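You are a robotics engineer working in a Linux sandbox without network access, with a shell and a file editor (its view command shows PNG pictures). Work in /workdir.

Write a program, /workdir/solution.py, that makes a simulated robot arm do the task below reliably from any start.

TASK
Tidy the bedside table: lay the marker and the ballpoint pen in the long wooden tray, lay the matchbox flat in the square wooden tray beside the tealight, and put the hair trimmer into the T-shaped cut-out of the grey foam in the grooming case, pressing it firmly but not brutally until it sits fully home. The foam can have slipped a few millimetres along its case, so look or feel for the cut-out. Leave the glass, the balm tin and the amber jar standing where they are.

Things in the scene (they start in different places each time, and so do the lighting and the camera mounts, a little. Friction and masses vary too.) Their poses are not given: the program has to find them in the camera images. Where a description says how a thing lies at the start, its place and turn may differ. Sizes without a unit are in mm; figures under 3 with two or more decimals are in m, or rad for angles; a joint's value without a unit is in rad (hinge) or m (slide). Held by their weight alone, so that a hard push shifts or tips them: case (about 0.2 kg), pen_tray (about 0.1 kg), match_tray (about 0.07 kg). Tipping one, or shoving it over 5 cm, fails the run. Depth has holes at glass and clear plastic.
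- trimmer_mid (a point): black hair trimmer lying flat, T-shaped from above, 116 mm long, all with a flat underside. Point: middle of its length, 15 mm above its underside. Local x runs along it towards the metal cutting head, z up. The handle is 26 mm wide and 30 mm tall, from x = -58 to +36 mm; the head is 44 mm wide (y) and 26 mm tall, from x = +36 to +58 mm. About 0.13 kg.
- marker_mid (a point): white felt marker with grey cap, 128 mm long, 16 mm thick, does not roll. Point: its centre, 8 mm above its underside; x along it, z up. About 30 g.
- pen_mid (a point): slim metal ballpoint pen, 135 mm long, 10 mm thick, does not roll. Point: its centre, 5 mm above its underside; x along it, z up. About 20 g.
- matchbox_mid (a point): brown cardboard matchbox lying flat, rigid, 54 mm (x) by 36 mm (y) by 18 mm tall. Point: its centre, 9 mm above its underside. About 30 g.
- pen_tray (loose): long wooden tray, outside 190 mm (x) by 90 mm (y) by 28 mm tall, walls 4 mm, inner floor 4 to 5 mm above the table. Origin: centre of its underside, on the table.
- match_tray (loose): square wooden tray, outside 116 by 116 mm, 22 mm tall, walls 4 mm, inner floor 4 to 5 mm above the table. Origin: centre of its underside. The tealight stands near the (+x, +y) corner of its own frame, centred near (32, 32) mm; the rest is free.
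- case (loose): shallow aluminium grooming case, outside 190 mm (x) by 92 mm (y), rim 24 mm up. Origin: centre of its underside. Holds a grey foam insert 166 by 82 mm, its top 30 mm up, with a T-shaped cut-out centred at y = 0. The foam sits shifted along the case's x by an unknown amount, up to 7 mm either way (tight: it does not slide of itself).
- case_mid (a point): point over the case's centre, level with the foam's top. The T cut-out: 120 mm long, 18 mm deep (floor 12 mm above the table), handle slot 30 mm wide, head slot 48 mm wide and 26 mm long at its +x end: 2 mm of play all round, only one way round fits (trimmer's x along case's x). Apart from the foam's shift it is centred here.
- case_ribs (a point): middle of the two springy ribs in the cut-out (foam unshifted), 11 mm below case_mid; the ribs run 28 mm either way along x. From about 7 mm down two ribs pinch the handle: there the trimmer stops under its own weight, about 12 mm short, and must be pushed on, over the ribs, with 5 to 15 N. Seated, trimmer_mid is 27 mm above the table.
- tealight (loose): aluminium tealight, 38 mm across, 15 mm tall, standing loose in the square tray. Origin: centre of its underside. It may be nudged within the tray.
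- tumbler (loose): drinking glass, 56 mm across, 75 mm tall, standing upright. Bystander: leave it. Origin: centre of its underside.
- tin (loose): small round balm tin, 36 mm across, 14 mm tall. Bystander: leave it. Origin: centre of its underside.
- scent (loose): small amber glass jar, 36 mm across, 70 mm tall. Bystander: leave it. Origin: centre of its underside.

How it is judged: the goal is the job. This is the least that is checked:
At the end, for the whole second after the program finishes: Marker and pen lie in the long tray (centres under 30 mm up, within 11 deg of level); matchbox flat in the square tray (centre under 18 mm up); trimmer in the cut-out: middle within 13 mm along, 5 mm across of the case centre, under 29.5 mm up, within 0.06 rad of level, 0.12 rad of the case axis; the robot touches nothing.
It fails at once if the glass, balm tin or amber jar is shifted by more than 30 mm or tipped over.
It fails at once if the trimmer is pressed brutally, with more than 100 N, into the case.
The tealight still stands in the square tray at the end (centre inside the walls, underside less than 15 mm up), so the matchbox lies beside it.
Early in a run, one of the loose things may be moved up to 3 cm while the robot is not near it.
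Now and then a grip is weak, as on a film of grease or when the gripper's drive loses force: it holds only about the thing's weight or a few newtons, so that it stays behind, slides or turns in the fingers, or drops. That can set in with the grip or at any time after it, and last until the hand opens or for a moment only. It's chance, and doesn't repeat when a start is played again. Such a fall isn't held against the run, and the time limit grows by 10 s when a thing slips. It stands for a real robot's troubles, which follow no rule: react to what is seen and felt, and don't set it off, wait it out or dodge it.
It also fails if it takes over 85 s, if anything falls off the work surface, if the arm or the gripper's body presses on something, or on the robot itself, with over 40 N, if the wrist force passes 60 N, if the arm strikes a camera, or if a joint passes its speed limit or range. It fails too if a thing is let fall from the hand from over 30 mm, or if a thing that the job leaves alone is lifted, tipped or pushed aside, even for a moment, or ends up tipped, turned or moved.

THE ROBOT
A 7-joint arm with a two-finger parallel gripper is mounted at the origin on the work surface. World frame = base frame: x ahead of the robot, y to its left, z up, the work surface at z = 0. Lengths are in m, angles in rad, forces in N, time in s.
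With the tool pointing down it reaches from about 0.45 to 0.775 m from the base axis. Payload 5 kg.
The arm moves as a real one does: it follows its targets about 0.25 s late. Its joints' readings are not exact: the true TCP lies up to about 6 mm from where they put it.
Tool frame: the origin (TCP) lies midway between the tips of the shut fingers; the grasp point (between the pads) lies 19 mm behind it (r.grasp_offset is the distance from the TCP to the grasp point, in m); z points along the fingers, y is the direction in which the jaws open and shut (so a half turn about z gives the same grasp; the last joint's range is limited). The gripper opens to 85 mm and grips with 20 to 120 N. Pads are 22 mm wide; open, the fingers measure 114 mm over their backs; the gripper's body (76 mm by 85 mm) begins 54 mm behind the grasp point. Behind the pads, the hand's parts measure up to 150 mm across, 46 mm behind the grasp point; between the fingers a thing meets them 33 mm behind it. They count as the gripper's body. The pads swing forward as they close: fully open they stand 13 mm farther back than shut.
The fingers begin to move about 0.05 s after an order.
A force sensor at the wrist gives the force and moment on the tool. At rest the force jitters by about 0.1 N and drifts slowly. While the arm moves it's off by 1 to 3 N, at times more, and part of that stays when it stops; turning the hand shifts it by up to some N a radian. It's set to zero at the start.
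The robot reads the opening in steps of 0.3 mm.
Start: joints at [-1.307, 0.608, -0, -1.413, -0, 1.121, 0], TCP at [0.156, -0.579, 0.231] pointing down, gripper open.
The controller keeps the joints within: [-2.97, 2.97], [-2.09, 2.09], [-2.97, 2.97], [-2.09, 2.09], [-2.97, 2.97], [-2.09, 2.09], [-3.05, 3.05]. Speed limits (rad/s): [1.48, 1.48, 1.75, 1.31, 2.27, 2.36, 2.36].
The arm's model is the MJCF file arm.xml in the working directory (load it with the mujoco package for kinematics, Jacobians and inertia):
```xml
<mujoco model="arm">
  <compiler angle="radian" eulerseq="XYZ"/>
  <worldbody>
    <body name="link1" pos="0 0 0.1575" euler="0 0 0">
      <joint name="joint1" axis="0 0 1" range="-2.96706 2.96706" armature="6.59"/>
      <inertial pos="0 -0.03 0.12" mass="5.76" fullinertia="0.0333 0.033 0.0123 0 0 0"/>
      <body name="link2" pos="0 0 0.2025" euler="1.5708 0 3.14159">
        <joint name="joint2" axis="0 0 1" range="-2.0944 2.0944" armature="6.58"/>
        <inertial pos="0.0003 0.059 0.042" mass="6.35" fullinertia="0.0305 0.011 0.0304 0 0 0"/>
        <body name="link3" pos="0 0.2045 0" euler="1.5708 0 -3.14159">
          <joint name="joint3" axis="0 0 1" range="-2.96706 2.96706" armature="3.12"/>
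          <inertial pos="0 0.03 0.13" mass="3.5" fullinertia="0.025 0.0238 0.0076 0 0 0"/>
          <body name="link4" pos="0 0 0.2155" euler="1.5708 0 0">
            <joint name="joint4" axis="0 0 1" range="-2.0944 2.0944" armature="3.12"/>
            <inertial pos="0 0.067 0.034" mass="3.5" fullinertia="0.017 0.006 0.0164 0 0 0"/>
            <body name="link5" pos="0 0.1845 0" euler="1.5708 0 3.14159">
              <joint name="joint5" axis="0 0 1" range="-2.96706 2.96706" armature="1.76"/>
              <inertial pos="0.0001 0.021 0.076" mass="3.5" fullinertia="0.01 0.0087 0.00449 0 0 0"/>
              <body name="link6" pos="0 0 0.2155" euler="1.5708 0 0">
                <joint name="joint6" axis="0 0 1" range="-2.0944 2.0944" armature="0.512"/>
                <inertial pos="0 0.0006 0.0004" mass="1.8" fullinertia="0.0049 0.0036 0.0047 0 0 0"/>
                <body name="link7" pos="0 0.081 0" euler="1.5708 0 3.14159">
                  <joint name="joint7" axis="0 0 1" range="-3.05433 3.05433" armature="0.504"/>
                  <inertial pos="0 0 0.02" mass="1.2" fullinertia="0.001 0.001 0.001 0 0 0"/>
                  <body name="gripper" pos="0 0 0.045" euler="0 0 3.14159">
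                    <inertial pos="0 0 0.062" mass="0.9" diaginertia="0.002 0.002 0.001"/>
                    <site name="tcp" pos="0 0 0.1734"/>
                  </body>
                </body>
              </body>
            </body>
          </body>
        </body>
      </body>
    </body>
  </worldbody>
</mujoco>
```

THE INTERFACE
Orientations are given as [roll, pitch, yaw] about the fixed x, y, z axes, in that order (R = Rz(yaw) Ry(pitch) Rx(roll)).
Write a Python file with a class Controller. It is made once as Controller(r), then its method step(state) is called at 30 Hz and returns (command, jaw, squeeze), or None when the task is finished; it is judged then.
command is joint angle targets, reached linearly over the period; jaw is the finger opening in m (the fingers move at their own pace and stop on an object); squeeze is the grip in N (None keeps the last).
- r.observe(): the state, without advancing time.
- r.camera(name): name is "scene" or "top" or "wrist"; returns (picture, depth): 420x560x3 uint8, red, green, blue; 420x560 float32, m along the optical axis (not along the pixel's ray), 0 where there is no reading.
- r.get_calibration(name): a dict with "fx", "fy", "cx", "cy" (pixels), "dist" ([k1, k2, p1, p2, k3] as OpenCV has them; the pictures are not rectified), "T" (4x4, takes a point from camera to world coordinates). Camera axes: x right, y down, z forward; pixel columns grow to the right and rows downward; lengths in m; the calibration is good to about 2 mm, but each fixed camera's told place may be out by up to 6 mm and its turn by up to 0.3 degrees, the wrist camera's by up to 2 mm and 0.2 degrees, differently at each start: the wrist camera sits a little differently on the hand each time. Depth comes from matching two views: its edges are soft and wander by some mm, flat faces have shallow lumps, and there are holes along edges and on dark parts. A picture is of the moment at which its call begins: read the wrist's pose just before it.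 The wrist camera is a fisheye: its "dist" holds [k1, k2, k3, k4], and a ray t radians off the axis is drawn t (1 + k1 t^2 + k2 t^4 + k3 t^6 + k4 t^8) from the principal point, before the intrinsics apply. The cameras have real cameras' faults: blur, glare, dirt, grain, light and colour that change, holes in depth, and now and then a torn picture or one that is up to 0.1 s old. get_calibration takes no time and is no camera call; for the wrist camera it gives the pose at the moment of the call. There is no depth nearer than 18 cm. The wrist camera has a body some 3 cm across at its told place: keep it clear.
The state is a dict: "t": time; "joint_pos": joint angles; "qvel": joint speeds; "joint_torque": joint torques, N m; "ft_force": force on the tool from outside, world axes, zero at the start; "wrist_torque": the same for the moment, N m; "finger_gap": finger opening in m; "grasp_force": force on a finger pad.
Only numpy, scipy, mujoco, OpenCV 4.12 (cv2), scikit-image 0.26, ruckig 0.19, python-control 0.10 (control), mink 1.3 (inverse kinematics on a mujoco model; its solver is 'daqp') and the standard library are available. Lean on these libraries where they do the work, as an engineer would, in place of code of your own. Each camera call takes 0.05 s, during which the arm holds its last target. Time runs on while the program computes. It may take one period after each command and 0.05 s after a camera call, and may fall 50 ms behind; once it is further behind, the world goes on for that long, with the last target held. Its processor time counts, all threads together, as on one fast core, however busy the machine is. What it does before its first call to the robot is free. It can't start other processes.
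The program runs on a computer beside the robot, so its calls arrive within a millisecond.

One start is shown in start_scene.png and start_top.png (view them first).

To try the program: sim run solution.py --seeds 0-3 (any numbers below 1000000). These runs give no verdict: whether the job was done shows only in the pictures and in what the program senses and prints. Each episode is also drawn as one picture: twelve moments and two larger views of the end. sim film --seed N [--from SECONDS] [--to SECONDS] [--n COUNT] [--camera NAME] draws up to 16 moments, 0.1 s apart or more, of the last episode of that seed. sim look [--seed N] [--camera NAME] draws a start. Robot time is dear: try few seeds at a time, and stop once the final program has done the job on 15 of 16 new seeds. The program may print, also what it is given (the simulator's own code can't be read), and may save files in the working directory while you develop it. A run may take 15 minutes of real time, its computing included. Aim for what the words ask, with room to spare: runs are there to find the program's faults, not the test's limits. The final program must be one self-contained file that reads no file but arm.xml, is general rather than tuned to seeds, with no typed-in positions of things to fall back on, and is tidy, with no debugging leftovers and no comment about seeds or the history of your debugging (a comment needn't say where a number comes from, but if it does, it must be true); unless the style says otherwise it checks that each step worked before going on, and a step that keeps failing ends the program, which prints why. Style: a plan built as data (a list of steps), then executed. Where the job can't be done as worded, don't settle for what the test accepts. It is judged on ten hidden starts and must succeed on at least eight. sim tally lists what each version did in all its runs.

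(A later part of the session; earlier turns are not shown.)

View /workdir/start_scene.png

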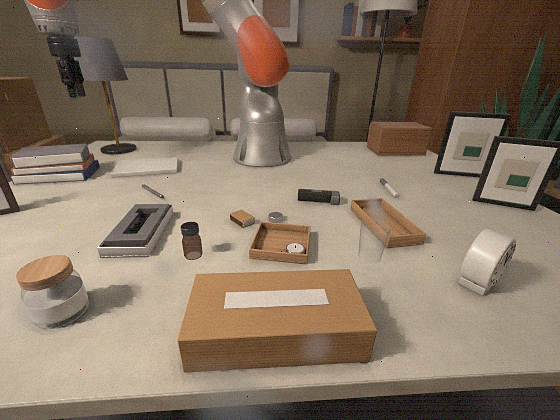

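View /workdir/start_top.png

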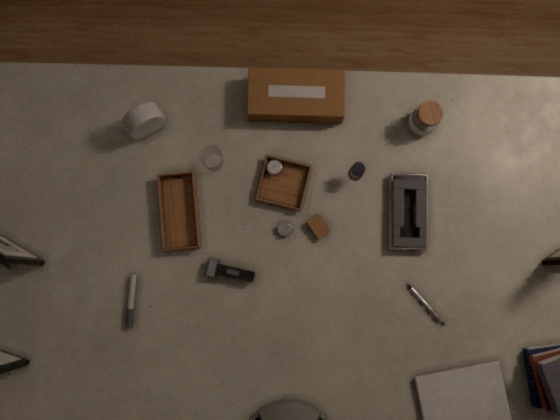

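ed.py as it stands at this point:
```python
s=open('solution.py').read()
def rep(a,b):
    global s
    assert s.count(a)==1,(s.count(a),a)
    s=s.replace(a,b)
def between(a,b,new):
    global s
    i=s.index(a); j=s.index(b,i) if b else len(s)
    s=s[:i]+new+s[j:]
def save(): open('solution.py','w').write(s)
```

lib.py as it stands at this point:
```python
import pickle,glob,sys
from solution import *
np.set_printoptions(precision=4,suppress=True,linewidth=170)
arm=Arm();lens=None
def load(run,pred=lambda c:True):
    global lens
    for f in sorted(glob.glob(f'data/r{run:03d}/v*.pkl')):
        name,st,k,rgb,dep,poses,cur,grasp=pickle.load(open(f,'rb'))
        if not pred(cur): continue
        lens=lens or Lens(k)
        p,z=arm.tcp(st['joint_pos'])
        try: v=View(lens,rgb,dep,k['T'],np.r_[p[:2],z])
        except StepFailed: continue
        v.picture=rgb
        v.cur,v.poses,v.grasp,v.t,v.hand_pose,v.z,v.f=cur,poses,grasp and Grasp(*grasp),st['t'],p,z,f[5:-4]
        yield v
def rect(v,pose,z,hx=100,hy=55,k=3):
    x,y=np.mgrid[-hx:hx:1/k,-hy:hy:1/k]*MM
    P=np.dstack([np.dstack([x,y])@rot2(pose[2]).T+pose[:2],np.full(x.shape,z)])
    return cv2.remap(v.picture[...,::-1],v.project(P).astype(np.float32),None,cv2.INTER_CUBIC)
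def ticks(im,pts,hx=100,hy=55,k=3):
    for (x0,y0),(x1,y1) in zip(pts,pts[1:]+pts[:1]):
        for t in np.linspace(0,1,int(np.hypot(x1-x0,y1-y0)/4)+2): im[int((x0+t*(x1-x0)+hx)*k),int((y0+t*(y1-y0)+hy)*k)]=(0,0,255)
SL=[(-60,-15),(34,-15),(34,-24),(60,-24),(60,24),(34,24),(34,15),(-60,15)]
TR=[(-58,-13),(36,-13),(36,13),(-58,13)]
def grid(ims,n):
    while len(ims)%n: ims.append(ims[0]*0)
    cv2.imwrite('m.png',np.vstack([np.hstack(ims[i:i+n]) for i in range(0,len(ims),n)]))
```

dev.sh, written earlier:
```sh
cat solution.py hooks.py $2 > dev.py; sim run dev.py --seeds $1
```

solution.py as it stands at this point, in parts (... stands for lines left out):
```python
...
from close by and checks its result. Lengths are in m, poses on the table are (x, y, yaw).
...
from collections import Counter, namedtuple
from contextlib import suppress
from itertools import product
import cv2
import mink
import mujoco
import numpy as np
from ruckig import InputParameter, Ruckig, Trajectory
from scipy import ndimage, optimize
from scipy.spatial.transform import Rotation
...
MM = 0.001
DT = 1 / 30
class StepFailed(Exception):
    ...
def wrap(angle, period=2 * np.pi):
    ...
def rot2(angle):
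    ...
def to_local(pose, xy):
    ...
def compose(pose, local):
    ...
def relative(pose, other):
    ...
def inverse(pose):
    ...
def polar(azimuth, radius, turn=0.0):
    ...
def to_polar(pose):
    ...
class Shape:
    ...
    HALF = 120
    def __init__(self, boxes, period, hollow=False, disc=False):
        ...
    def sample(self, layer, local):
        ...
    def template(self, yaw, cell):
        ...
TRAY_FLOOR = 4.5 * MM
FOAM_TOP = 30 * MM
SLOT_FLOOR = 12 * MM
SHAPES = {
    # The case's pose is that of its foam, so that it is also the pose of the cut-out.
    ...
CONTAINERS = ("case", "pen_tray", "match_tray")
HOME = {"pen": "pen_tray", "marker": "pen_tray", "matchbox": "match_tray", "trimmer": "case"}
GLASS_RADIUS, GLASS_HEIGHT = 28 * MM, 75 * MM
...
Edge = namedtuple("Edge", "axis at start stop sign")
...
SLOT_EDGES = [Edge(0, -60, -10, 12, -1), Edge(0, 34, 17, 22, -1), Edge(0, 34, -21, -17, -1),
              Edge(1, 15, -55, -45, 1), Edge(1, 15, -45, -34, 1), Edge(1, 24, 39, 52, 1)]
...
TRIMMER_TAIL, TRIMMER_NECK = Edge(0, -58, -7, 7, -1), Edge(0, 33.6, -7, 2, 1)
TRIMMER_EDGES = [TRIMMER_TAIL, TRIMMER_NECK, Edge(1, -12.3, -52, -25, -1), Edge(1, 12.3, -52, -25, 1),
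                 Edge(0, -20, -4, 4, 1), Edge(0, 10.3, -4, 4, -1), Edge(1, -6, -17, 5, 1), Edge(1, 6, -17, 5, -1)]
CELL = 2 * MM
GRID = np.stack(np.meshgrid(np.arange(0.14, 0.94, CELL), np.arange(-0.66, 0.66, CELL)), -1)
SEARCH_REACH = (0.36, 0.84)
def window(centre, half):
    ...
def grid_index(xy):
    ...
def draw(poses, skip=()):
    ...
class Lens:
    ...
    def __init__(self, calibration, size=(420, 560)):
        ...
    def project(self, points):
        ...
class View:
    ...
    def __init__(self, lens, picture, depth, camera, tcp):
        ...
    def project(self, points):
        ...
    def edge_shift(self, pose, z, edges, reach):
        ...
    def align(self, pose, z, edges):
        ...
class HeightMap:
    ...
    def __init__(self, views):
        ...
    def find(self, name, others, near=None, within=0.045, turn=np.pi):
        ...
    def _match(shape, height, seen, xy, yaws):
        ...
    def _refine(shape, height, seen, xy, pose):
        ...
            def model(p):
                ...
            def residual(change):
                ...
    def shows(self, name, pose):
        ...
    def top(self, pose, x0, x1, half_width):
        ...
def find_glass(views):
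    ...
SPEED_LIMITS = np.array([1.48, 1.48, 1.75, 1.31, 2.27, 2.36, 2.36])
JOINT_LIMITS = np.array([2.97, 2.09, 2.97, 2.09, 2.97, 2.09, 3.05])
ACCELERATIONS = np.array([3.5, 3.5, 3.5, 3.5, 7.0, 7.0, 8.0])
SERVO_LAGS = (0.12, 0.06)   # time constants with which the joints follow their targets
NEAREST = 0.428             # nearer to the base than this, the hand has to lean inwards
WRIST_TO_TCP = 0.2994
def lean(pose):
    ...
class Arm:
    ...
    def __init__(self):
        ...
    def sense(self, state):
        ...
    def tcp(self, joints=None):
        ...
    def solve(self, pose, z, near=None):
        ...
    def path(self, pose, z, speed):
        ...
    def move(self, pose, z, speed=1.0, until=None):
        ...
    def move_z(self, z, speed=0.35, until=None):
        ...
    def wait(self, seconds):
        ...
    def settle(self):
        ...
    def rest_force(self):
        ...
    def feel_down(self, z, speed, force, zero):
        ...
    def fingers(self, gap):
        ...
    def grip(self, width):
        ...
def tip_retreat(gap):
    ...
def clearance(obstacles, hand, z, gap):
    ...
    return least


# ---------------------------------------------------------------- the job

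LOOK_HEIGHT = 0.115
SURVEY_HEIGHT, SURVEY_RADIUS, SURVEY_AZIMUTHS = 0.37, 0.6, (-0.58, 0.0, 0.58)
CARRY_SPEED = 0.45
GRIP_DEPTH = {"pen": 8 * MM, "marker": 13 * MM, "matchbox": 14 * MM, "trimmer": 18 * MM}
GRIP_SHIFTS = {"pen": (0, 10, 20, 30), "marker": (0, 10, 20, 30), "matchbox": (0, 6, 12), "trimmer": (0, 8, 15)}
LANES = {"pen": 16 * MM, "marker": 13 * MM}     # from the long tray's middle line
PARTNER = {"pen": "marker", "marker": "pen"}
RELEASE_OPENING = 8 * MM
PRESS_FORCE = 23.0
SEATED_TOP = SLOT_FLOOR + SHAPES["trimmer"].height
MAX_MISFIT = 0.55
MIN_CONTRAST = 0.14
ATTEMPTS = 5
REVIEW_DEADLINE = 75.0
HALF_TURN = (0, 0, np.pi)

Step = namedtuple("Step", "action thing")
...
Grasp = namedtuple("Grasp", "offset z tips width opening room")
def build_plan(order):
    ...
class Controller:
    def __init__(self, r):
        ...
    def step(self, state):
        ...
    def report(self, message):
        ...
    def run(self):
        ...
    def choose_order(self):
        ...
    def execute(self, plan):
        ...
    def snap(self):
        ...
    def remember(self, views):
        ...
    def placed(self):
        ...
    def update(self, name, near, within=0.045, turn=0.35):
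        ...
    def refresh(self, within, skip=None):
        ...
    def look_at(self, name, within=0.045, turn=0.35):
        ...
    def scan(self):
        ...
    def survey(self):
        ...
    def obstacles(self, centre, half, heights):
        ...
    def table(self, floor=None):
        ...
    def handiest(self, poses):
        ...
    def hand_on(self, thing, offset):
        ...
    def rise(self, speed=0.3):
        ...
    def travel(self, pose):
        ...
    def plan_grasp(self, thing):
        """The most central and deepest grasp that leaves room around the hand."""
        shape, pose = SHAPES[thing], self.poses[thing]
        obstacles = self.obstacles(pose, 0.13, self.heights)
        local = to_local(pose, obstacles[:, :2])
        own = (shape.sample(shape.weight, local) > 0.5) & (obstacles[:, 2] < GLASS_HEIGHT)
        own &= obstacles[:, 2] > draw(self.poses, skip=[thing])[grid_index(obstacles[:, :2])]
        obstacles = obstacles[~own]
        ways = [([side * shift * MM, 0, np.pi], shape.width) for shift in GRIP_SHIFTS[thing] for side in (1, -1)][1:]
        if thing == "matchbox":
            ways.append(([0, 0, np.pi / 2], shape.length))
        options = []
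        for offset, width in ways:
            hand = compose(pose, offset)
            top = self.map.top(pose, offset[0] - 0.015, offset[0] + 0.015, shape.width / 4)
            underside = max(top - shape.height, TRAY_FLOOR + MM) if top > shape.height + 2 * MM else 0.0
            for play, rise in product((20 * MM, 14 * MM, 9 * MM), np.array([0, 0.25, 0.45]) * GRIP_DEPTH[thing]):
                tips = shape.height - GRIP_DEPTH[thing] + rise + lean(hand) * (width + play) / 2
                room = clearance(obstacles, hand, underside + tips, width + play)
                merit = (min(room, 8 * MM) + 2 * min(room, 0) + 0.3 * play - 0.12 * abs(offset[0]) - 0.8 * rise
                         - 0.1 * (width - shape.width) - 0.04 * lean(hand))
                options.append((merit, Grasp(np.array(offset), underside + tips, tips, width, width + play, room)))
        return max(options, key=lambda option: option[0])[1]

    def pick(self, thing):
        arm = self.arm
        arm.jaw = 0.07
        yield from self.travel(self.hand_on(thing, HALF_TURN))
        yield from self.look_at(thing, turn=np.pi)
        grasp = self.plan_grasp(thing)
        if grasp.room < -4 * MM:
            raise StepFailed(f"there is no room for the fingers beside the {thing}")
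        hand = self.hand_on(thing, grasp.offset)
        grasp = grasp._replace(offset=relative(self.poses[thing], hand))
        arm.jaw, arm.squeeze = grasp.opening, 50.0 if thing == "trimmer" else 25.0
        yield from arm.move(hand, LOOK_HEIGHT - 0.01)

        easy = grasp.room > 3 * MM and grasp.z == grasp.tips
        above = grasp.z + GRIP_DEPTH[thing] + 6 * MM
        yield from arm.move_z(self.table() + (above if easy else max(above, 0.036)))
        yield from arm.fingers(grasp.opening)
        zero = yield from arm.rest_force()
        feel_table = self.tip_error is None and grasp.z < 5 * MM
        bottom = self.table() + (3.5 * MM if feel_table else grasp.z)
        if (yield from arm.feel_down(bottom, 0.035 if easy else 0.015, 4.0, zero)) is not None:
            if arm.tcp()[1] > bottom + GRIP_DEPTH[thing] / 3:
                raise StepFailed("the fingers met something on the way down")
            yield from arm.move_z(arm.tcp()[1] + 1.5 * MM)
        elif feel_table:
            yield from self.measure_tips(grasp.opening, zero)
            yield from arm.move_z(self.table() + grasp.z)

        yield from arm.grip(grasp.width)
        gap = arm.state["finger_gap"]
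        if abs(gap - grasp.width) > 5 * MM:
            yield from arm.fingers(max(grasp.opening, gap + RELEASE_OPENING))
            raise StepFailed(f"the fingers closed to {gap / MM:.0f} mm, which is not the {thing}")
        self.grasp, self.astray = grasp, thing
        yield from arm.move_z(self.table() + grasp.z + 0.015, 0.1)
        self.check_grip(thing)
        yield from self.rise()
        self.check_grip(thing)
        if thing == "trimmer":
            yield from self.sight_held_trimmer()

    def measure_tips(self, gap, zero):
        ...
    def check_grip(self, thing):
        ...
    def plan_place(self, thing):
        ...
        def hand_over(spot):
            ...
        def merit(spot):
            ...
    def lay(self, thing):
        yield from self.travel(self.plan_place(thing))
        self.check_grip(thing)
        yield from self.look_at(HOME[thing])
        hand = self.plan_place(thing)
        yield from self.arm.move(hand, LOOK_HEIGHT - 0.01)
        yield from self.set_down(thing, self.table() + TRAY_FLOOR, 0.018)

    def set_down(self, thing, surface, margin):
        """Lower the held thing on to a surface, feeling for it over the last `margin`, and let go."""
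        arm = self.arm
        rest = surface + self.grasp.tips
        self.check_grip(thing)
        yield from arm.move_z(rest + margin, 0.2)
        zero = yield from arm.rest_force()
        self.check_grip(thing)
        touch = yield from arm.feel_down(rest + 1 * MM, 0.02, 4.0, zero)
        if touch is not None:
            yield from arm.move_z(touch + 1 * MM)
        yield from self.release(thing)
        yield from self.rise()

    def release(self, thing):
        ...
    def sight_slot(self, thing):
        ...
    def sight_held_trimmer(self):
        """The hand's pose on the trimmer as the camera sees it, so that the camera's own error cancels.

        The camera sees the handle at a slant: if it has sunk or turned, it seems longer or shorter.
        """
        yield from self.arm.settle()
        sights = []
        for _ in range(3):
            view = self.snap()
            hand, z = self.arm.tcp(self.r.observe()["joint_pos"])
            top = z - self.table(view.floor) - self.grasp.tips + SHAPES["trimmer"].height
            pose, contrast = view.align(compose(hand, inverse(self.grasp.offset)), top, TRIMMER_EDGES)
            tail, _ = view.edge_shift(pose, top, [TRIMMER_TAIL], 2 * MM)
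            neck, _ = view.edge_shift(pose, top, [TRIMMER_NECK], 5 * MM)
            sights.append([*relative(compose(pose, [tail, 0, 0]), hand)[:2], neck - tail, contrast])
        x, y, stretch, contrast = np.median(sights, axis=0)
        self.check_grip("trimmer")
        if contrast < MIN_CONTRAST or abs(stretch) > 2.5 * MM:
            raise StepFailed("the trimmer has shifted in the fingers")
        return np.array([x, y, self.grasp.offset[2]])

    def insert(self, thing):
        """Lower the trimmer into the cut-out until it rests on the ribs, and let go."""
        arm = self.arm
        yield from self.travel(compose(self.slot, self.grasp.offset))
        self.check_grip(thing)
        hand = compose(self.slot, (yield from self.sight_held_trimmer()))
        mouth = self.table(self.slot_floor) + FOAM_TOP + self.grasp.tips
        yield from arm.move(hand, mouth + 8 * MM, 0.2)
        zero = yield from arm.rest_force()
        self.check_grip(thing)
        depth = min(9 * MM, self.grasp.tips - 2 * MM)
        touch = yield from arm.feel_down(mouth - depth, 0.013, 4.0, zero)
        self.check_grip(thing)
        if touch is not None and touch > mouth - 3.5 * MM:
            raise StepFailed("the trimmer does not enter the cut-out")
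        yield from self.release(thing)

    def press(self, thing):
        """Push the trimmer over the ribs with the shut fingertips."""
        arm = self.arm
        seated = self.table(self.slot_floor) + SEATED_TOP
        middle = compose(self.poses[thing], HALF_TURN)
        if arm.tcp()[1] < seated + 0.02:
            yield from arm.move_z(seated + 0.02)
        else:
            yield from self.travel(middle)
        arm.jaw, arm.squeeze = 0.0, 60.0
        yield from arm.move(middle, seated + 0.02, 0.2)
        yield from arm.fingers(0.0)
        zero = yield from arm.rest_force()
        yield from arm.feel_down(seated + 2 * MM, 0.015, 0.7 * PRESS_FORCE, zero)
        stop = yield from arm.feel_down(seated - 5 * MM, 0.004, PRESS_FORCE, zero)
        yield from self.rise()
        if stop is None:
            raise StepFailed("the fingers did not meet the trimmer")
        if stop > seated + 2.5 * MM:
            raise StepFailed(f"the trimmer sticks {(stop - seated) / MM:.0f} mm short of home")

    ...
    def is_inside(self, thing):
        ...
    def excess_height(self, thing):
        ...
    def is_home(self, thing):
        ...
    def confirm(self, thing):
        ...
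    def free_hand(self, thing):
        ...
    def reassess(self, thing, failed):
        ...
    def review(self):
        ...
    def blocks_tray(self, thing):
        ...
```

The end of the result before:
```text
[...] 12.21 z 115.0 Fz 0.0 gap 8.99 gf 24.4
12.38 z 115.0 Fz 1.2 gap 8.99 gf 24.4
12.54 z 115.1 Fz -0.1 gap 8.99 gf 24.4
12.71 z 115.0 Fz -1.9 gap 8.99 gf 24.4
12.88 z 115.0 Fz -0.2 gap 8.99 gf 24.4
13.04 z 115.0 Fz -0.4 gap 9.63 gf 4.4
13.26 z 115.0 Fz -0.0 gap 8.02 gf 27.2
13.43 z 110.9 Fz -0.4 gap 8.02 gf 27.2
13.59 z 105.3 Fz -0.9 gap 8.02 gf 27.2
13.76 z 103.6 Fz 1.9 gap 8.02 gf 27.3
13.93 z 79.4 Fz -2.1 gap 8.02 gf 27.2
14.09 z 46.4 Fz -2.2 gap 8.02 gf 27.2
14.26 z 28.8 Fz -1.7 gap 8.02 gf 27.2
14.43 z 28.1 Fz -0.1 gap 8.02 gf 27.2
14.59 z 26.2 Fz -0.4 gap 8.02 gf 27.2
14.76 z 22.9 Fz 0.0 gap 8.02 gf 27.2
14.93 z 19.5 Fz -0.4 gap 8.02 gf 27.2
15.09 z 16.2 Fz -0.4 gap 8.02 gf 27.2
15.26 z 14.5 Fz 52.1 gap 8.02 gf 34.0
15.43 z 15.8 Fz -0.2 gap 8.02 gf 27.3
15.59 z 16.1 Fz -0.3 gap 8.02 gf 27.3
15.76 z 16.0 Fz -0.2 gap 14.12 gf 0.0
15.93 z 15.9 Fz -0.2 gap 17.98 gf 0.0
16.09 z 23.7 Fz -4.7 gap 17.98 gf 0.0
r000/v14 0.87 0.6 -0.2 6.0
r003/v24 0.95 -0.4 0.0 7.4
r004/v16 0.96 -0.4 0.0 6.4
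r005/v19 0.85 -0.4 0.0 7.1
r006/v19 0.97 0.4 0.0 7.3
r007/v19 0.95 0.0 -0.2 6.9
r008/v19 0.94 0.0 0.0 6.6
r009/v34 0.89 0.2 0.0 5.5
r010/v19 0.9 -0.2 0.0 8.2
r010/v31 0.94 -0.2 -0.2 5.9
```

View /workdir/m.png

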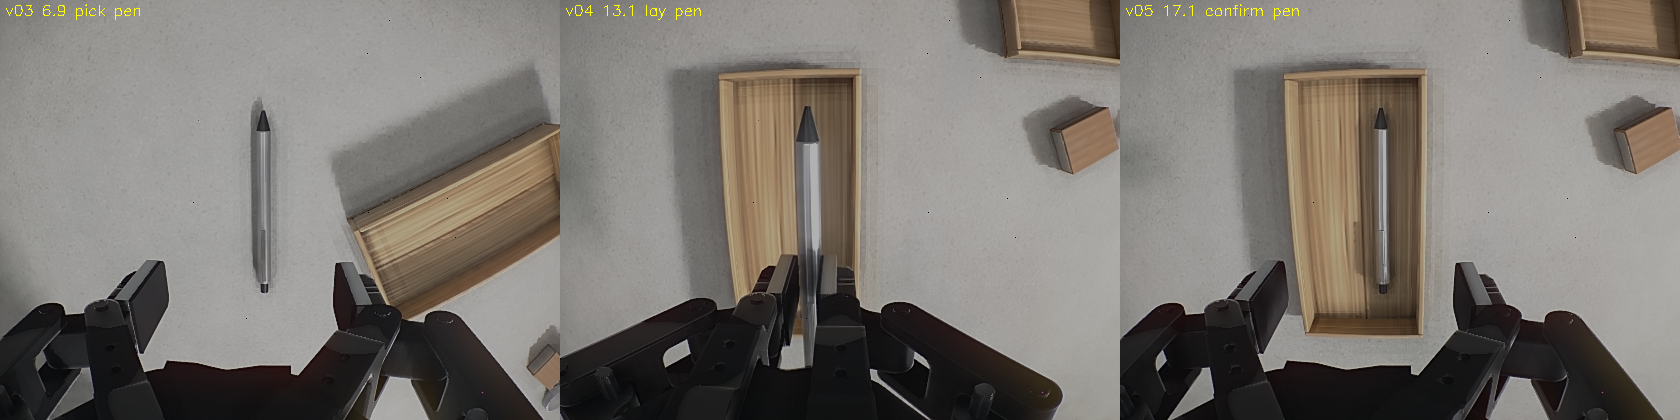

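```bash
cd /workdir; python - <<'E'
from ed import *
rep("CARRY_SPEED = 0.45\n","CARRY_SPEED = 0.45\nFEEL_SPEED = 0.008      # the arm is stiff: meeting wood faster than this comes near the force limit\nFEEL_RANGE = 16 * MM    # a held thing may have sunk this far in the fingers\n")
rep("0.035 if easy else 0.015","0.035 if easy else FEEL_SPEED")
rep("(3.5 * MM if feel_table else grasp.z)","(4 * MM if feel_table else grasp.z)")
rep("TRAY_FLOOR, 0.018)","TRAY_FLOOR, FEEL_RANGE)")
rep('''        touch = yield from arm.feel_down(rest + 1 * MM, 0.02, 4.0, zero)
''','''        touch = None
        if margin > FEEL_RANGE:  # the thing may hang askew, but then it gives way
            touch = yield from arm.feel_down(rest + FEEL_RANGE, 0.02, 4.0, zero)
        if touch is None:
            touch = yield from arm.feel_down(rest + 1 * MM, FEEL_SPEED, 4.0, zero)
''')
rep("relative(compose(pose, [tail, 0, 0]), hand)[:2]","relative(pose, hand)[:2]")
rep("min(room, 8 * MM) + 2 * min(room, 0) + 0.3 * play - 0.12 * abs","min(room, 7 * MM) + 2 * min(room, 0) + 0.3 * play - 0.2 * abs")
between("        yield from arm.move(hand, mouth + 8 * MM, 0.2)","    def press(",'''        depth = min(9 * MM, self.grasp.tips - 2 * MM)
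        yield from arm.move(hand, mouth + 8 * MM, 0.2)
        zero = yield from arm.rest_force()
        for x, y in NUDGES:
            self.check_grip(thing)
            if x or y:
                yield from arm.move(compose(hand, [x, y, 0]), mouth + 3 * MM)
            touch = yield from arm.feel_down(mouth - depth, 0.012, 4.0, zero)
            self.check_grip(thing)
            if touch is None or touch < mouth - 3.5 * MM:
                yield from self.release(thing)
                return
            if touch > mouth + 2 * MM:  # too high for the foam: it hangs askew
                break
            self.report("the trimmer rests on the foam")
            yield from arm.move_z(mouth + 3 * MM)
        raise StepFailed("the trimmer does not enter the cut-out")

''')
rep("PRESS_FORCE = 23.0\n","NUDGES = 2 * MM * np.array([(0, 0), (1, 0), (-1, 0), (0, 1), (0, -1)])\nPRESS_FORCE = 23.0\n")
save()
E
sim run solution.py --seeds 103; sim run solution.py --seeds 200-203
```

```text
seed 103: ran (58.53 s, 1.68 s of it while the program computed)
  peaks (forces smoothed over 0.04 s; joint_speed as a share of its limit): {'wrist_N': 26.77, 'joint_speed': 0.85}
  printed:
    [ 18.0 s] the pen lies in the pen_tray at (2, -18) mm, -0.0 mm from its resting height
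    [ 29.8 s] the marker lies in the pen_tray at (1, 11) mm, +0.5 mm from its resting height
    [ 40.1 s] the matchbox lies in the match_tray at (-12, -17) mm, -0.4 mm from its resting height
    [ 57.2 s] the trimmer lies in the case at (0, 0) mm, +0.0 mm from its resting height
    [ 57.2 s] done: everything is put away
seed 103 drawn, picture: /workdir/pics/film_20_103.png
1 run
seed 200: ran (73.32 s, 1.68 s of it while the program computed)
  peaks (forces smoothed over 0.04 s; joint_speed as a share of its limit): {'wrist_N': 28.81, 'joint_speed': 0.85}
  printed:
    [ 18.6 s] the pen lies in the pen_tray at (-1, 14) mm, -0.1 mm from its resting height
    [ 23.4 s] pick marker failed: the marker has slipped out of the fingers
    [ 35.4 s] the marker lies in the pen_tray at (-0, -14) mm, +0.7 mm from its resting height
    [ 40.3 s] pick matchbox failed: the matchbox has slipped out of the fingers
    [ 51.8 s] the matchbox lies in the match_tray at (-13, 11) mm, -0.4 mm from its resting height
    [ 68.2 s] the trimmer lies in the case at (-0, 0) mm, -0.1 mm from its resting height
    [ 71.8 s] done: everything is put away
seed 201: ran (57.9 s, 1.78 s of it while the program computed)
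  peaks (forces smoothed over 0.04 s; joint_speed as a share of its limit): {'wrist_N': 27.61, 'joint_speed': 0.85}
  printed:
    [ 18.6 s] the pen lies in the pen_tray at (1, 16) mm, +0.0 mm from its resting height
    [ 30.4 s] the marker lies in the pen_tray at (1, -12) mm, +0.3 mm from its resting height
    [ 42.0 s] the matchbox lies in the match_tray at (-14, -11) mm, -0.5 mm from its resting height
    [ 56.5 s] the trimmer lies in the case at (0, 0) mm, -0.1 mm from its resting height
    [ 56.5 s] done: everything is put away
seed 202: ran (60.18 s, 1.8 s of it while the program computed)
  peaks (forces smoothed over 0.04 s; joint_speed as a share of its limit): {'wrist_N': 29.45, 'joint_speed': 0.85}
  printed:
    [ 18.6 s] the pen lies in the pen_tray at (1, -15) mm, -0.3 mm from its resting height
    [ 29.7 s] the marker lies in the pen_tray at (1, 14) mm, +0.6 mm from its resting height
    [ 41.5 s] the matchbox lies in the match_tray at (-10, -13) mm, -0.4 mm from its resting height
    [ 58.8 s] the trimmer lies in the case at (-0, 0) mm, -0.1 mm from its resting height
    [ 58.8 s] done: everything is put away
seed 203: ran (70.4 s, 1.85 s of it while the program computed)
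  peaks (forces smoothed over 0.04 s; joint_speed as a share of its limit): {'wrist_N': 29.39, 'joint_speed': 0.85}
  printed:
    [ 18.1 s] the pen lies in the pen_tray at (1, 16) mm, -0.1 mm from its resting height
    [ 30.2 s] the marker lies in the pen_tray at (2, -12) mm, +0.6 mm from its resting height
    [ 41.7 s] the matchbox lies in the match_tray at (-13, -12) mm, -0.5 mm from its resting height
    [ 48.4 s] pick trimmer failed: the trimmer has slipped out of the fingers
    [ 65.2 s] the trimmer lies in the case at (0, 0) mm, -0.2 mm from its resting height
    [ 68.9 s] done: everything is put away
seed 200 drawn, picture: /workdir/pics/film_24_200.png
seed 201 drawn, picture: /workdir/pics/film_24_201.png
seed 202 drawn, picture: /workdir/pics/film_24_202.png
seed 203 drawn, picture: /workdir/pics/film_24_203.png
4 run
```

```bash
cd /workdir; sim run solution.py --seeds 204-209 | grep -v drawn
```

```text
seed 204: ran (56.66 s, 1.57 s of it while the program computed)
  peaks (forces smoothed over 0.04 s; joint_speed as a share of its limit): {'wrist_N': 27.61, 'joint_speed': 0.85}
  printed:
    [ 18.5 s] the pen lies in the pen_tray at (1, 16) mm, +0.2 mm from its resting height
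    [ 29.2 s] the marker lies in the pen_tray at (1, -11) mm, +0.6 mm from its resting height
    [ 39.4 s] the matchbox lies in the match_tray at (-11, 15) mm, -0.5 mm from its resting height
    [ 55.3 s] the trimmer lies in the case at (-0, 0) mm, -0.0 mm from its resting height
    [ 55.3 s] done: everything is put away
seed 205: ran (59.28 s, 1.57 s of it while the program computed)
  peaks (forces smoothed over 0.04 s; joint_speed as a share of its limit): {'wrist_N': 27.4, 'joint_speed': 0.85}
  printed:
    [ 19.7 s] the pen lies in the pen_tray at (-1, 15) mm, -0.0 mm from its resting height
    [ 30.9 s] the marker lies in the pen_tray at (-1, -14) mm, +0.6 mm from its resting height
    [ 42.5 s] the matchbox lies in the match_tray at (-11, -13) mm, -0.6 mm from its resting height
    [ 57.9 s] the trimmer lies in the case at (1, 0) mm, -0.3 mm from its resting height
    [ 57.9 s] done: everything is put away
seed 206: ran (58.86 s, 1.64 s of it while the program computed)
  peaks (forces smoothed over 0.04 s; joint_speed as a share of its limit): {'wrist_N': 27.95, 'joint_speed': 0.85}
  printed:
    [ 18.5 s] the pen lies in the pen_tray at (2, 17) mm, -0.1 mm from its resting height
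    [ 30.1 s] the marker lies in the pen_tray at (1, -11) mm, +0.6 mm from its resting height
    [ 41.5 s] the matchbox lies in the match_tray at (-11, -16) mm, -0.5 mm from its resting height
    [ 57.5 s] the trimmer lies in the case at (-1, 0) mm, -0.2 mm from its resting height
    [ 57.5 s] done: everything is put away
seed 207: ran (57.51 s, 1.72 s of it while the program computed)
  peaks (forces smoothed over 0.04 s; joint_speed as a share of its limit): {'wrist_N': 28.23, 'joint_speed': 0.85}
  printed:
    [ 18.4 s] the pen lies in the pen_tray at (-2, -17) mm, +0.2 mm from its resting height
    [ 28.6 s] the marker lies in the pen_tray at (-2, 9) mm, +0.6 mm from its resting height
    [ 40.0 s] the matchbox lies in the match_tray at (-15, -10) mm, -0.5 mm from its resting height
    [ 56.2 s] the trimmer lies in the case at (-0, 0) mm, -0.1 mm from its resting height
    [ 56.2 s] done: everything is put away
seed 208: ran (57.2 s, 1.72 s of it while the program computed)
  peaks (forces smoothed over 0.04 s; joint_speed as a share of its limit): {'wrist_N': 29.79, 'joint_speed': 0.85}
  printed:
    [ 18.7 s] the pen lies in the pen_tray at (1, 14) mm, +0.0 mm from its resting height
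    [ 29.2 s] the marker lies in the pen_tray at (2, -13) mm, +0.7 mm from its resting height
    [ 40.7 s] the matchbox lies in the match_tray at (-15, -12) mm, -0.4 mm from its resting height
    [ 55.9 s] the trimmer lies in the case at (-0, 0) mm, -0.1 mm from its resting height
    [ 55.9 s] done: everything is put away
seed 209: ran (58.1 s, 1.68 s of it while the program computed)
  peaks (forces smoothed over 0.04 s; joint_speed as a share of its limit): {'wrist_N': 27.84, 'joint_speed': 0.85}
  printed:
    [ 19.1 s] the pen lies in the pen_tray at (1, 18) mm, +0.0 mm from its resting height
    [ 29.8 s] the marker lies in the pen_tray at (2, -11) mm, +0.6 mm from its resting height
    [ 40.5 s] the matchbox lies in the match_tray at (-11, -10) mm, -0.4 mm from its resting height
    [ 56.8 s] the trimmer lies in the case at (0, 0) mm, +0.0 mm from its resting height
    [ 56.8 s] done: everything is put away
6 run
```

```bash
cd /workdir; sim run solution.py --seeds 210-215 | grep -v drawn; python - <<'E'
import cv2,glob,numpy as np
ims=[]
for s in range(200,216):
    im=cv2.imread(sorted(glob.glob(f'/workdir/pics/film_*_{s}.png'))[-1])[675:]
    im=cv2.resize(im,None,fx=.55,fy=.55,interpolation=cv2.INTER_AREA);cv2.putText(im,str(s),(100,20),0,.7,(0,0,255),2);ims.append(im)
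ims+=[ims[0]*0]*2
cv2.imwrite('/workdir/m.png',np.vstack([np.hstack(ims[i:i+3]) for i in range(0,18,3)]))
E
```

View /workdir/m.png

```text
seed 210: ran (58.4 s, 1.68 s of it while the program computed)
  peaks (forces smoothed over 0.04 s; joint_speed as a share of its limit): {'wrist_N': 28.31, 'joint_speed': 0.85}
  printed:
    [ 18.7 s] the pen lies in the pen_tray at (2, -18) mm, -0.0 mm from its resting height
    [ 30.3 s] the marker lies in the pen_tray at (1, 10) mm, +0.7 mm from its resting height
    [ 40.7 s] the matchbox lies in the match_tray at (-11, -12) mm, -0.2 mm from its resting height
    [ 57.0 s] the trimmer lies in the case at (-0, 0) mm, -0.0 mm from its resting height
    [ 57.0 s] done: everything is put away
seed 211: ran (58.36 s, 1.81 s of it while the program computed)
  peaks (forces smoothed over 0.04 s; joint_speed as a share of its limit): {'wrist_N': 27.84, 'joint_speed': 0.85}
  printed:
    [ 18.3 s] the pen lies in the pen_tray at (2, -16) mm, +0.1 mm from its resting height
    [ 29.4 s] the marker lies in the pen_tray at (1, 13) mm, +0.6 mm from its resting height
    [ 41.4 s] the matchbox lies in the match_tray at (-15, 13) mm, -0.5 mm from its resting height
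    [ 57.0 s] the trimmer lies in the case at (-0, 0) mm, -0.2 mm from its resting height
    [ 57.0 s] done: everything is put away
seed 212: ran (59.88 s, 1.88 s of it while the program computed)
  peaks (forces smoothed over 0.04 s; joint_speed as a share of its limit): {'wrist_N': 30.47, 'joint_speed': 0.85}
  printed:
    [ 18.9 s] the pen lies in the pen_tray at (-0, 15) mm, +0.2 mm from its resting height
    [ 29.3 s] the marker lies in the pen_tray at (0, -14) mm, +0.6 mm from its resting height
    [ 39.8 s] the matchbox lies in the match_tray at (-11, -10) mm, -0.4 mm from its resting height
    [ 58.5 s] the trimmer lies in the case at (0, 0) mm, -0.1 mm from its resting height
    [ 58.5 s] done: everything is put away
seed 213: ran (58.13 s, 1.68 s of it while the program computed)
  peaks (forces smoothed over 0.04 s; joint_speed as a share of its limit): {'wrist_N': 29.74, 'joint_speed': 0.85}
  printed:
    [ 19.0 s] the pen lies in the pen_tray at (3, -15) mm, +0.1 mm from its resting height
    [ 30.3 s] the marker lies in the pen_tray at (1, 14) mm, +0.6 mm from its resting height
    [ 41.5 s] the matchbox lies in the match_tray at (-12, -16) mm, -0.3 mm from its resting height
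    [ 56.8 s] the trimmer lies in the case at (-0, 0) mm, -0.0 mm from its resting height
    [ 56.8 s] done: everything is put away
seed 214: ran (67.93 s, 1.69 s of it while the program computed)
  peaks (forces smoothed over 0.04 s; joint_speed as a share of its limit): {'wrist_N': 28.35, 'joint_speed': 0.85}
  printed:
    [ 18.3 s] the pen lies in the pen_tray at (-2, -16) mm, +0.1 mm from its resting height
    [ 22.5 s] pick marker failed: the marker has slipped out of the fingers
    [ 33.9 s] the marker lies in the pen_tray at (-2, 12) mm, +0.9 mm from its resting height
    [ 44.7 s] the matchbox lies in the match_tray at (-12, 11) mm, -0.4 mm from its resting height
    [ 62.8 s] the trimmer lies in the case at (0, 0) mm, +0.1 mm from its resting height
    [ 66.4 s] done: everything is put away
seed 215: ran (57.59 s, 1.71 s of it while the program computed)
  peaks (forces smoothed over 0.04 s; joint_speed as a share of its limit): {'wrist_N': 27.43, 'joint_speed': 0.85}
  printed:
    [ 18.3 s] the pen lies in the pen_tray at (1, 17) mm, +0.0 mm from its resting height
    [ 30.3 s] the marker lies in the pen_tray at (1, -11) mm, +0.6 mm from its resting height
    [ 40.7 s] the matchbox lies in the match_tray at (-11, 13) mm, -0.5 mm from its resting height
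    [ 56.2 s] the trimmer lies in the case at (-0, -0) mm, -0.0 mm from its resting height
    [ 56.2 s] done: everything is put away
6 run
```

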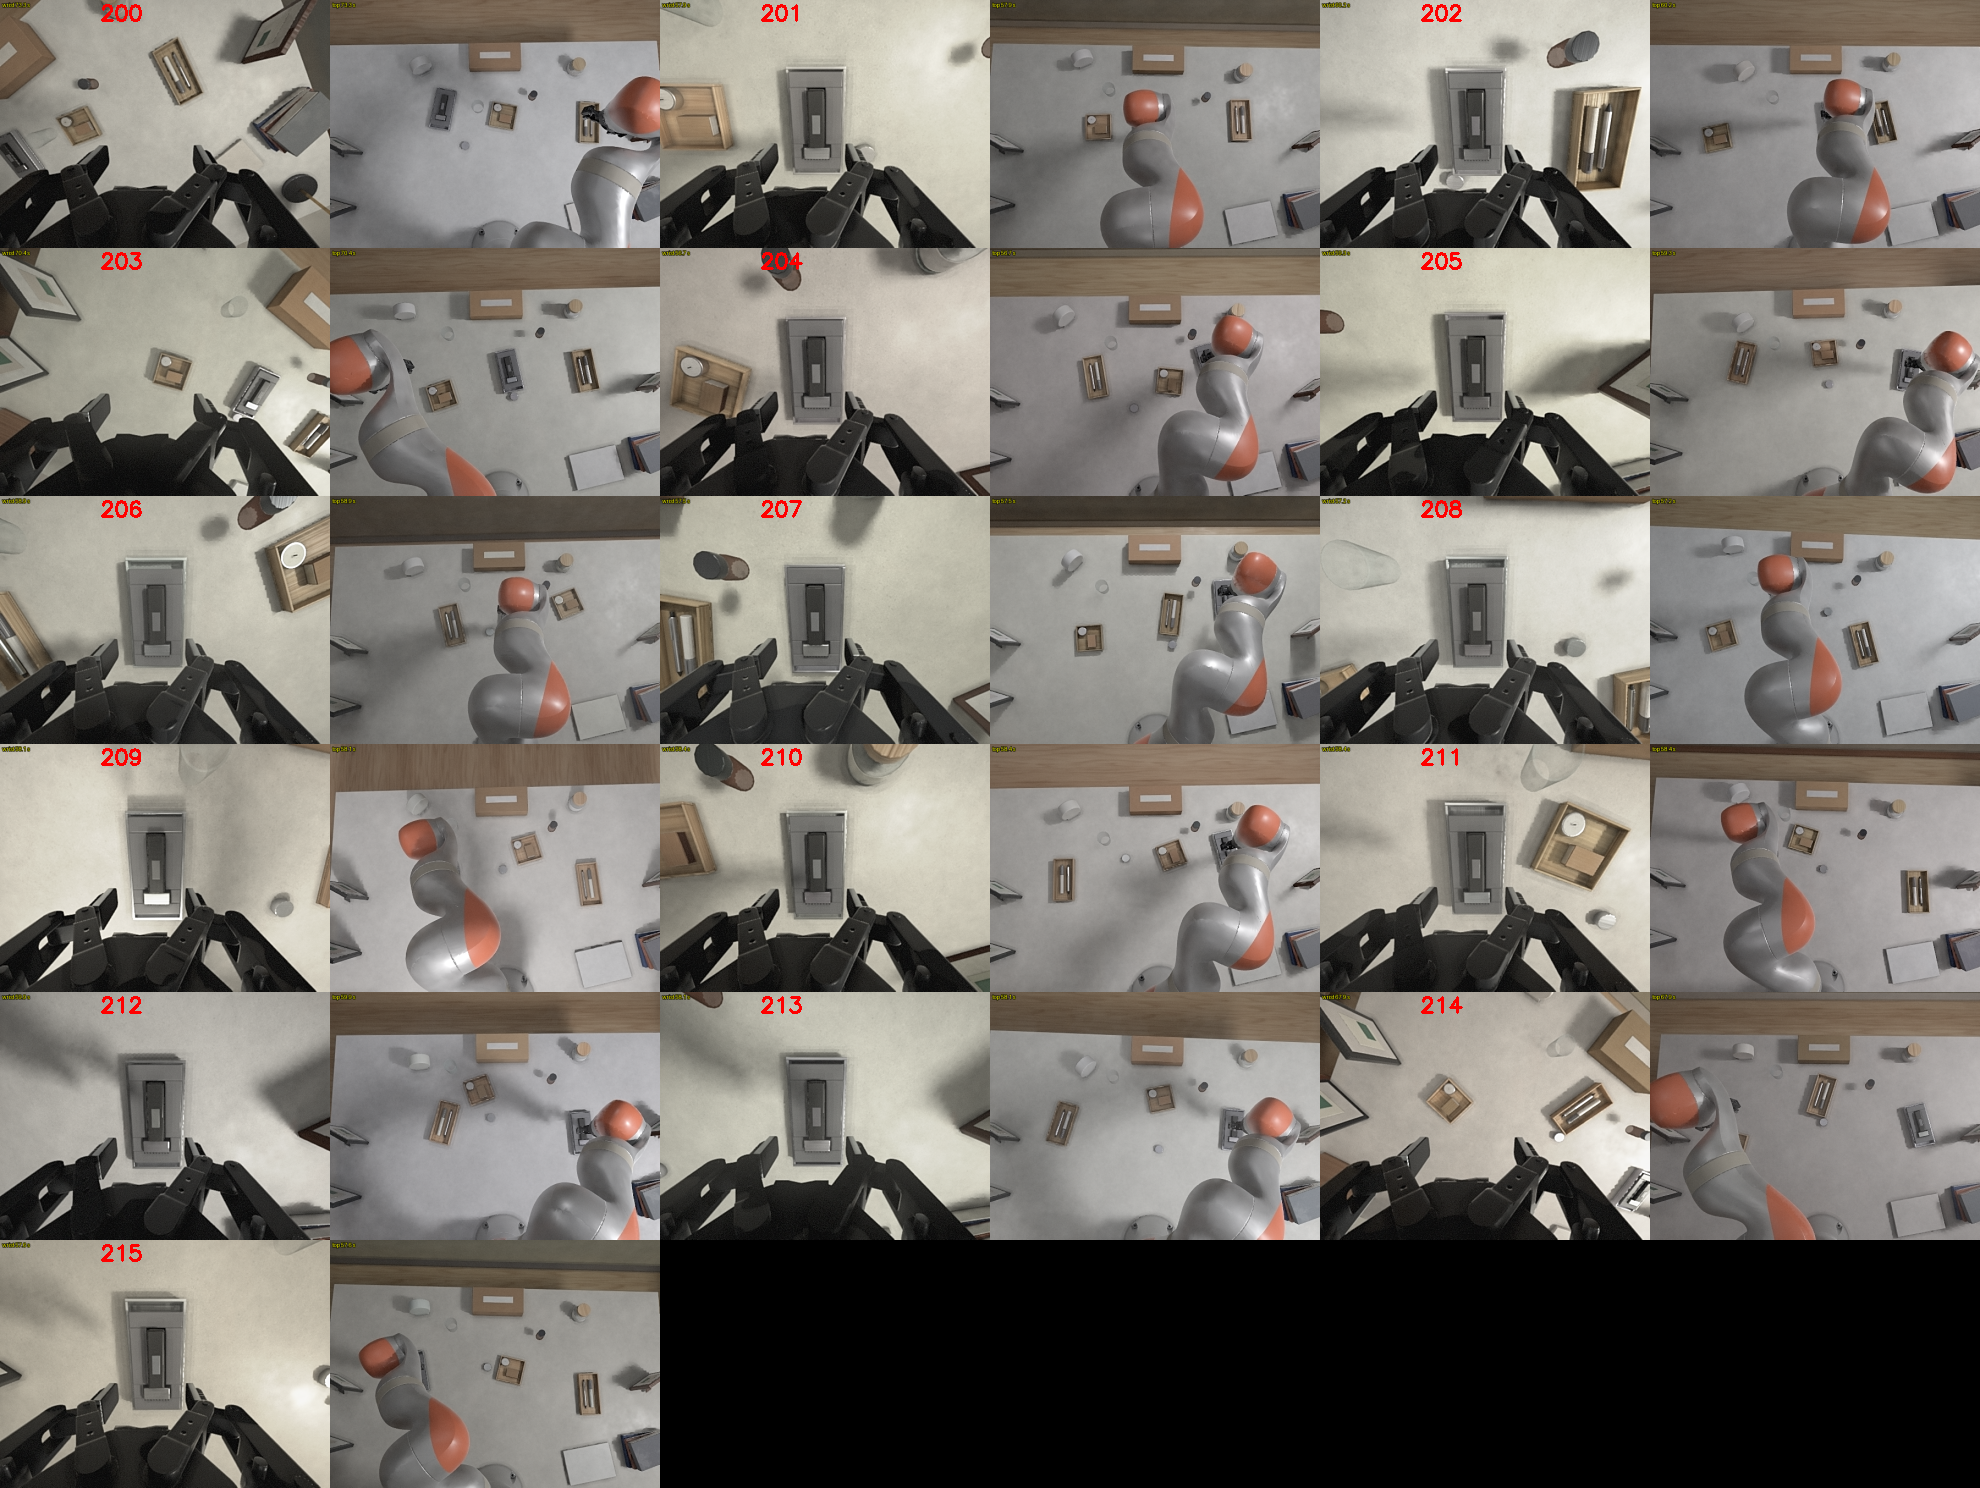

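```bash
cd /workdir; sim tally; cat > t11.py <<'E'
from lib import *
for r in (9,10):
    vs=list(load(r));A,B=HeightMap(vs[:3]),HeightMap(vs[-3:]);P=vs[-1].poses
    print(r,{n:np.round(np.linalg.norm(A.find(n,P,P[n])[0][:2]-B.find(n,P,P[n])[0][:2])*1e3,1) for n in ('tin','tealight','case','pen_tray','match_tray')},find_glass(vs[:3]),find_glass(vs[-3:]))
E
python t11.py; grep -n -i 'seed\|debug\|pickle\|open(' solution.py; mkdir -p dev; mv a.py t*.py lib.py ed.py hooks.py fault.py probe*.py sheet.py dev.py dev.sh m.png data dev/; ls
```

```text
version 1, probe0.py: 1 runs, on seeds 0; peak wrist force 0 N, highest fall 0 mm, largest shift of a thing to be left alone 0 mm
version 2, probe1.py: 3 runs, on seeds 0,3,8; peak wrist force 60 N, highest fall 0 mm, largest shift of a thing to be left alone 0 mm
version 3, dev.py: 1 runs, on seeds 0; peak wrist force 24 N, highest fall 0 mm, largest shift of a thing to be left alone 0 mm
version 4, dev.py: 4 runs, on seeds 1-4; peak wrist force 28 N, highest fall 0 mm, largest shift of a thing to be left alone 0 mm
version 5, dev.py: 4 runs, on seeds 1,3,5-6; peak wrist force 29 N, highest fall 0 mm, largest shift of a thing to be left alone 0 mm
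version 6, dev.py: 1 runs, on seeds 7; peak wrist force 30 N, highest fall 76 mm, largest shift of a thing to be left alone 0 mm
version 7, solution.py: 4 runs, on seeds 100-103; peak wrist force 28 N, highest fall 0 mm, largest shift of a thing to be left alone 0 mm
version 8, dev.py: 1 runs, on seeds 103; peak wrist force 60 N, highest fall 0 mm, largest shift of a thing to be left alone 0 mm
version 9, solution.py as it stands: 17 runs, on seeds 103,200-215; peak wrist force 30 N, highest fall 15 mm, largest shift of a thing to be left alone 0 mm
9 {'tin': np.float64(0.7), 'tealight': np.float64(0.6), 'case': np.float64(21.5), 'pen_tray': np.float64(0.1), 'match_tray': np.float64(0.4)} [0.728 0.186] [0.728 0.186]
10 {'tin': np.float64(0.3), 'tealight': np.float64(0.5), 'case': np.float64(28.3), 'pen_tray': np.float64(0.2), 'match_tray': np.float64(0.2)} [0.746 0.174] [0.746 0.174]
arm.xml
dev
pics
solution.py
start_scene.png
start_top.png
```

```bash
cd /workdir/dev; cp ../arm.xml .; PYTHONPATH=.. python - <<'E'
from lib import *
for r in (9,10):
    vs=list(load(r));P=vs[-1].poses
    print('run',r,'first survey',HeightMap(vs[:3]).find('case',{}),'last',HeightMap(vs[-3:]).find('case',P,P['case']))
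    for v in vs[3:]:
        H=HeightMap([v])
        if H.shows('case',P['case']): p,m=H.find('case',{},P['case']);print('  ',round(v.t,1),v.cur,p,round(m,2))
E
rm -rf ../__pycache__
```

```text
Traceback (most recent call last):
  File "<stdin>", line 1, in <module>
  File "/workdir/dev/lib.py", line 2, in <module>
    from solution import *
  File "/workdir/solution.py", line 11, in <module>
    import cv2
ModuleNotFoundError: No module named 'cv2'
```

```bash
cd /workdir/dev; PYTHONPATH=$PYTHONPATH:.. python - <<'E'
from lib import *
for r in (9,10):
    vs=list(load(r));P=vs[-1].poses
    print('run',r,'first survey',HeightMap(vs[:3]).find('case',{}),'last',HeightMap(vs[-3:]).find('case',P,P['case']))
    for v in vs[3:]:
        H=HeightMap([v])
        if H.shows('case',P['case']): p,m=H.find('case',{},P['case']);print('  ',round(v.t,1),v.cur,p,round(m,2))
E
rm -rf ../__pycache__
```

```text
run 9 first survey (array([ 0.4842, -0.3532,  2.9744]), np.float64(0.0412859975641185)) last (array([ 0.5042, -0.3452,  6.1196]), np.float64(0.14161208807450346))
   25.6 pick matchbox [ 0.5136 -0.348   6.1239] 0.1
   34.0 reassess matchbox [ 0.5037 -0.345   2.9819] 0.06
   35.2 reassess matchbox [ 0.5055 -0.345   2.9757] 0.03
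   47.2 sight_slot trimmer [ 0.5043 -0.3451  2.9714] 0.04
   47.3 sight_slot trimmer [ 0.5042 -0.3452  2.9721] 0.04
   47.4 sight_slot trimmer [ 0.5041 -0.345   2.9713] 0.04
   49.4 pick trimmer [ 0.5097 -0.3485  2.9684] 0.1
   55.6 reassess trimmer [ 0.504  -0.3451  2.9705] 0.04
   56.3 sight_slot trimmer [ 0.504  -0.3452  2.97  ] 0.04
   56.4 sight_slot trimmer [ 0.5039 -0.3453  2.971 ] 0.04
   56.5 sight_slot trimmer [ 0.5038 -0.3453  2.9717] 0.04
   57.4 pick trimmer [ 0.5039 -0.3469  2.9879] 0.05
   61.0 pick trimmer [ 0.504  -0.3466  2.9771] 0.05
   61.0 pick trimmer [ 0.504  -0.3466  2.977 ] 0.05
   61.0 pick trimmer [ 0.504  -0.3466  2.9782] 0.05
   68.8 confirm trimmer [ 0.5026 -0.3442  6.1043] 0.15
   70.0 confirm trimmer [ 0.5051 -0.3447  6.1106] 0.14
   71.2 confirm trimmer [ 0.5019 -0.3448  6.1264] 0.16
run 10 first survey (array([ 0.606 , -0.2712,  3.3511]), np.float64(0.03238054455975209)) last (array([ 0.6247, -0.25  ,  0.2073]), np.float64(0.13972728554503458))
   18.7 pick marker [ 0.6239 -0.2509  0.1929] 0.1
   38.9 sight_slot trimmer [ 0.6254 -0.2504  3.3513] 0.05
   39.0 sight_slot trimmer [ 0.6253 -0.2504  3.3493] 0.05
   39.1 sight_slot trimmer [ 0.6252 -0.2504  3.3497] 0.05
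   45.0 pick trimmer [ 0.6293 -0.2519  0.1818] 0.11
   45.1 pick trimmer [ 0.6294 -0.2518  0.1841] 0.11
   45.1 pick trimmer [ 0.6295 -0.252   0.1795] 0.11
   50.5 insert trimmer [ 0.6298 -0.2503  3.3365] 0.07
   54.4 reassess trimmer [ 0.6301 -0.2502  3.3351] 0.06
   55.4 sight_slot trimmer [ 0.6262 -0.2501  3.3476] 0.05
   55.5 sight_slot trimmer [ 0.6263 -0.2501  3.3493] 0.05
   55.6 sight_slot trimmer [ 0.6263 -0.2501  3.348 ] 0.05
   56.5 pick trimmer [ 0.6302 -0.2499  3.3301] 0.07
   60.4 pick trimmer [ 0.6304 -0.2501  3.3354] 0.06
   60.5 pick trimmer [ 0.6305 -0.25    3.3356] 0.06
   60.5 pick trimmer [ 0.6303 -0.25    3.3343] 0.06
   68.4 confirm trimmer [ 0.6262 -0.2496  0.2013] 0.16
   69.6 confirm trimmer [ 0.6298 -0.2482  0.2095] 0.15
   70.8 confirm trimmer [ 0.6228 -0.2507  0.2114] 0.15
```

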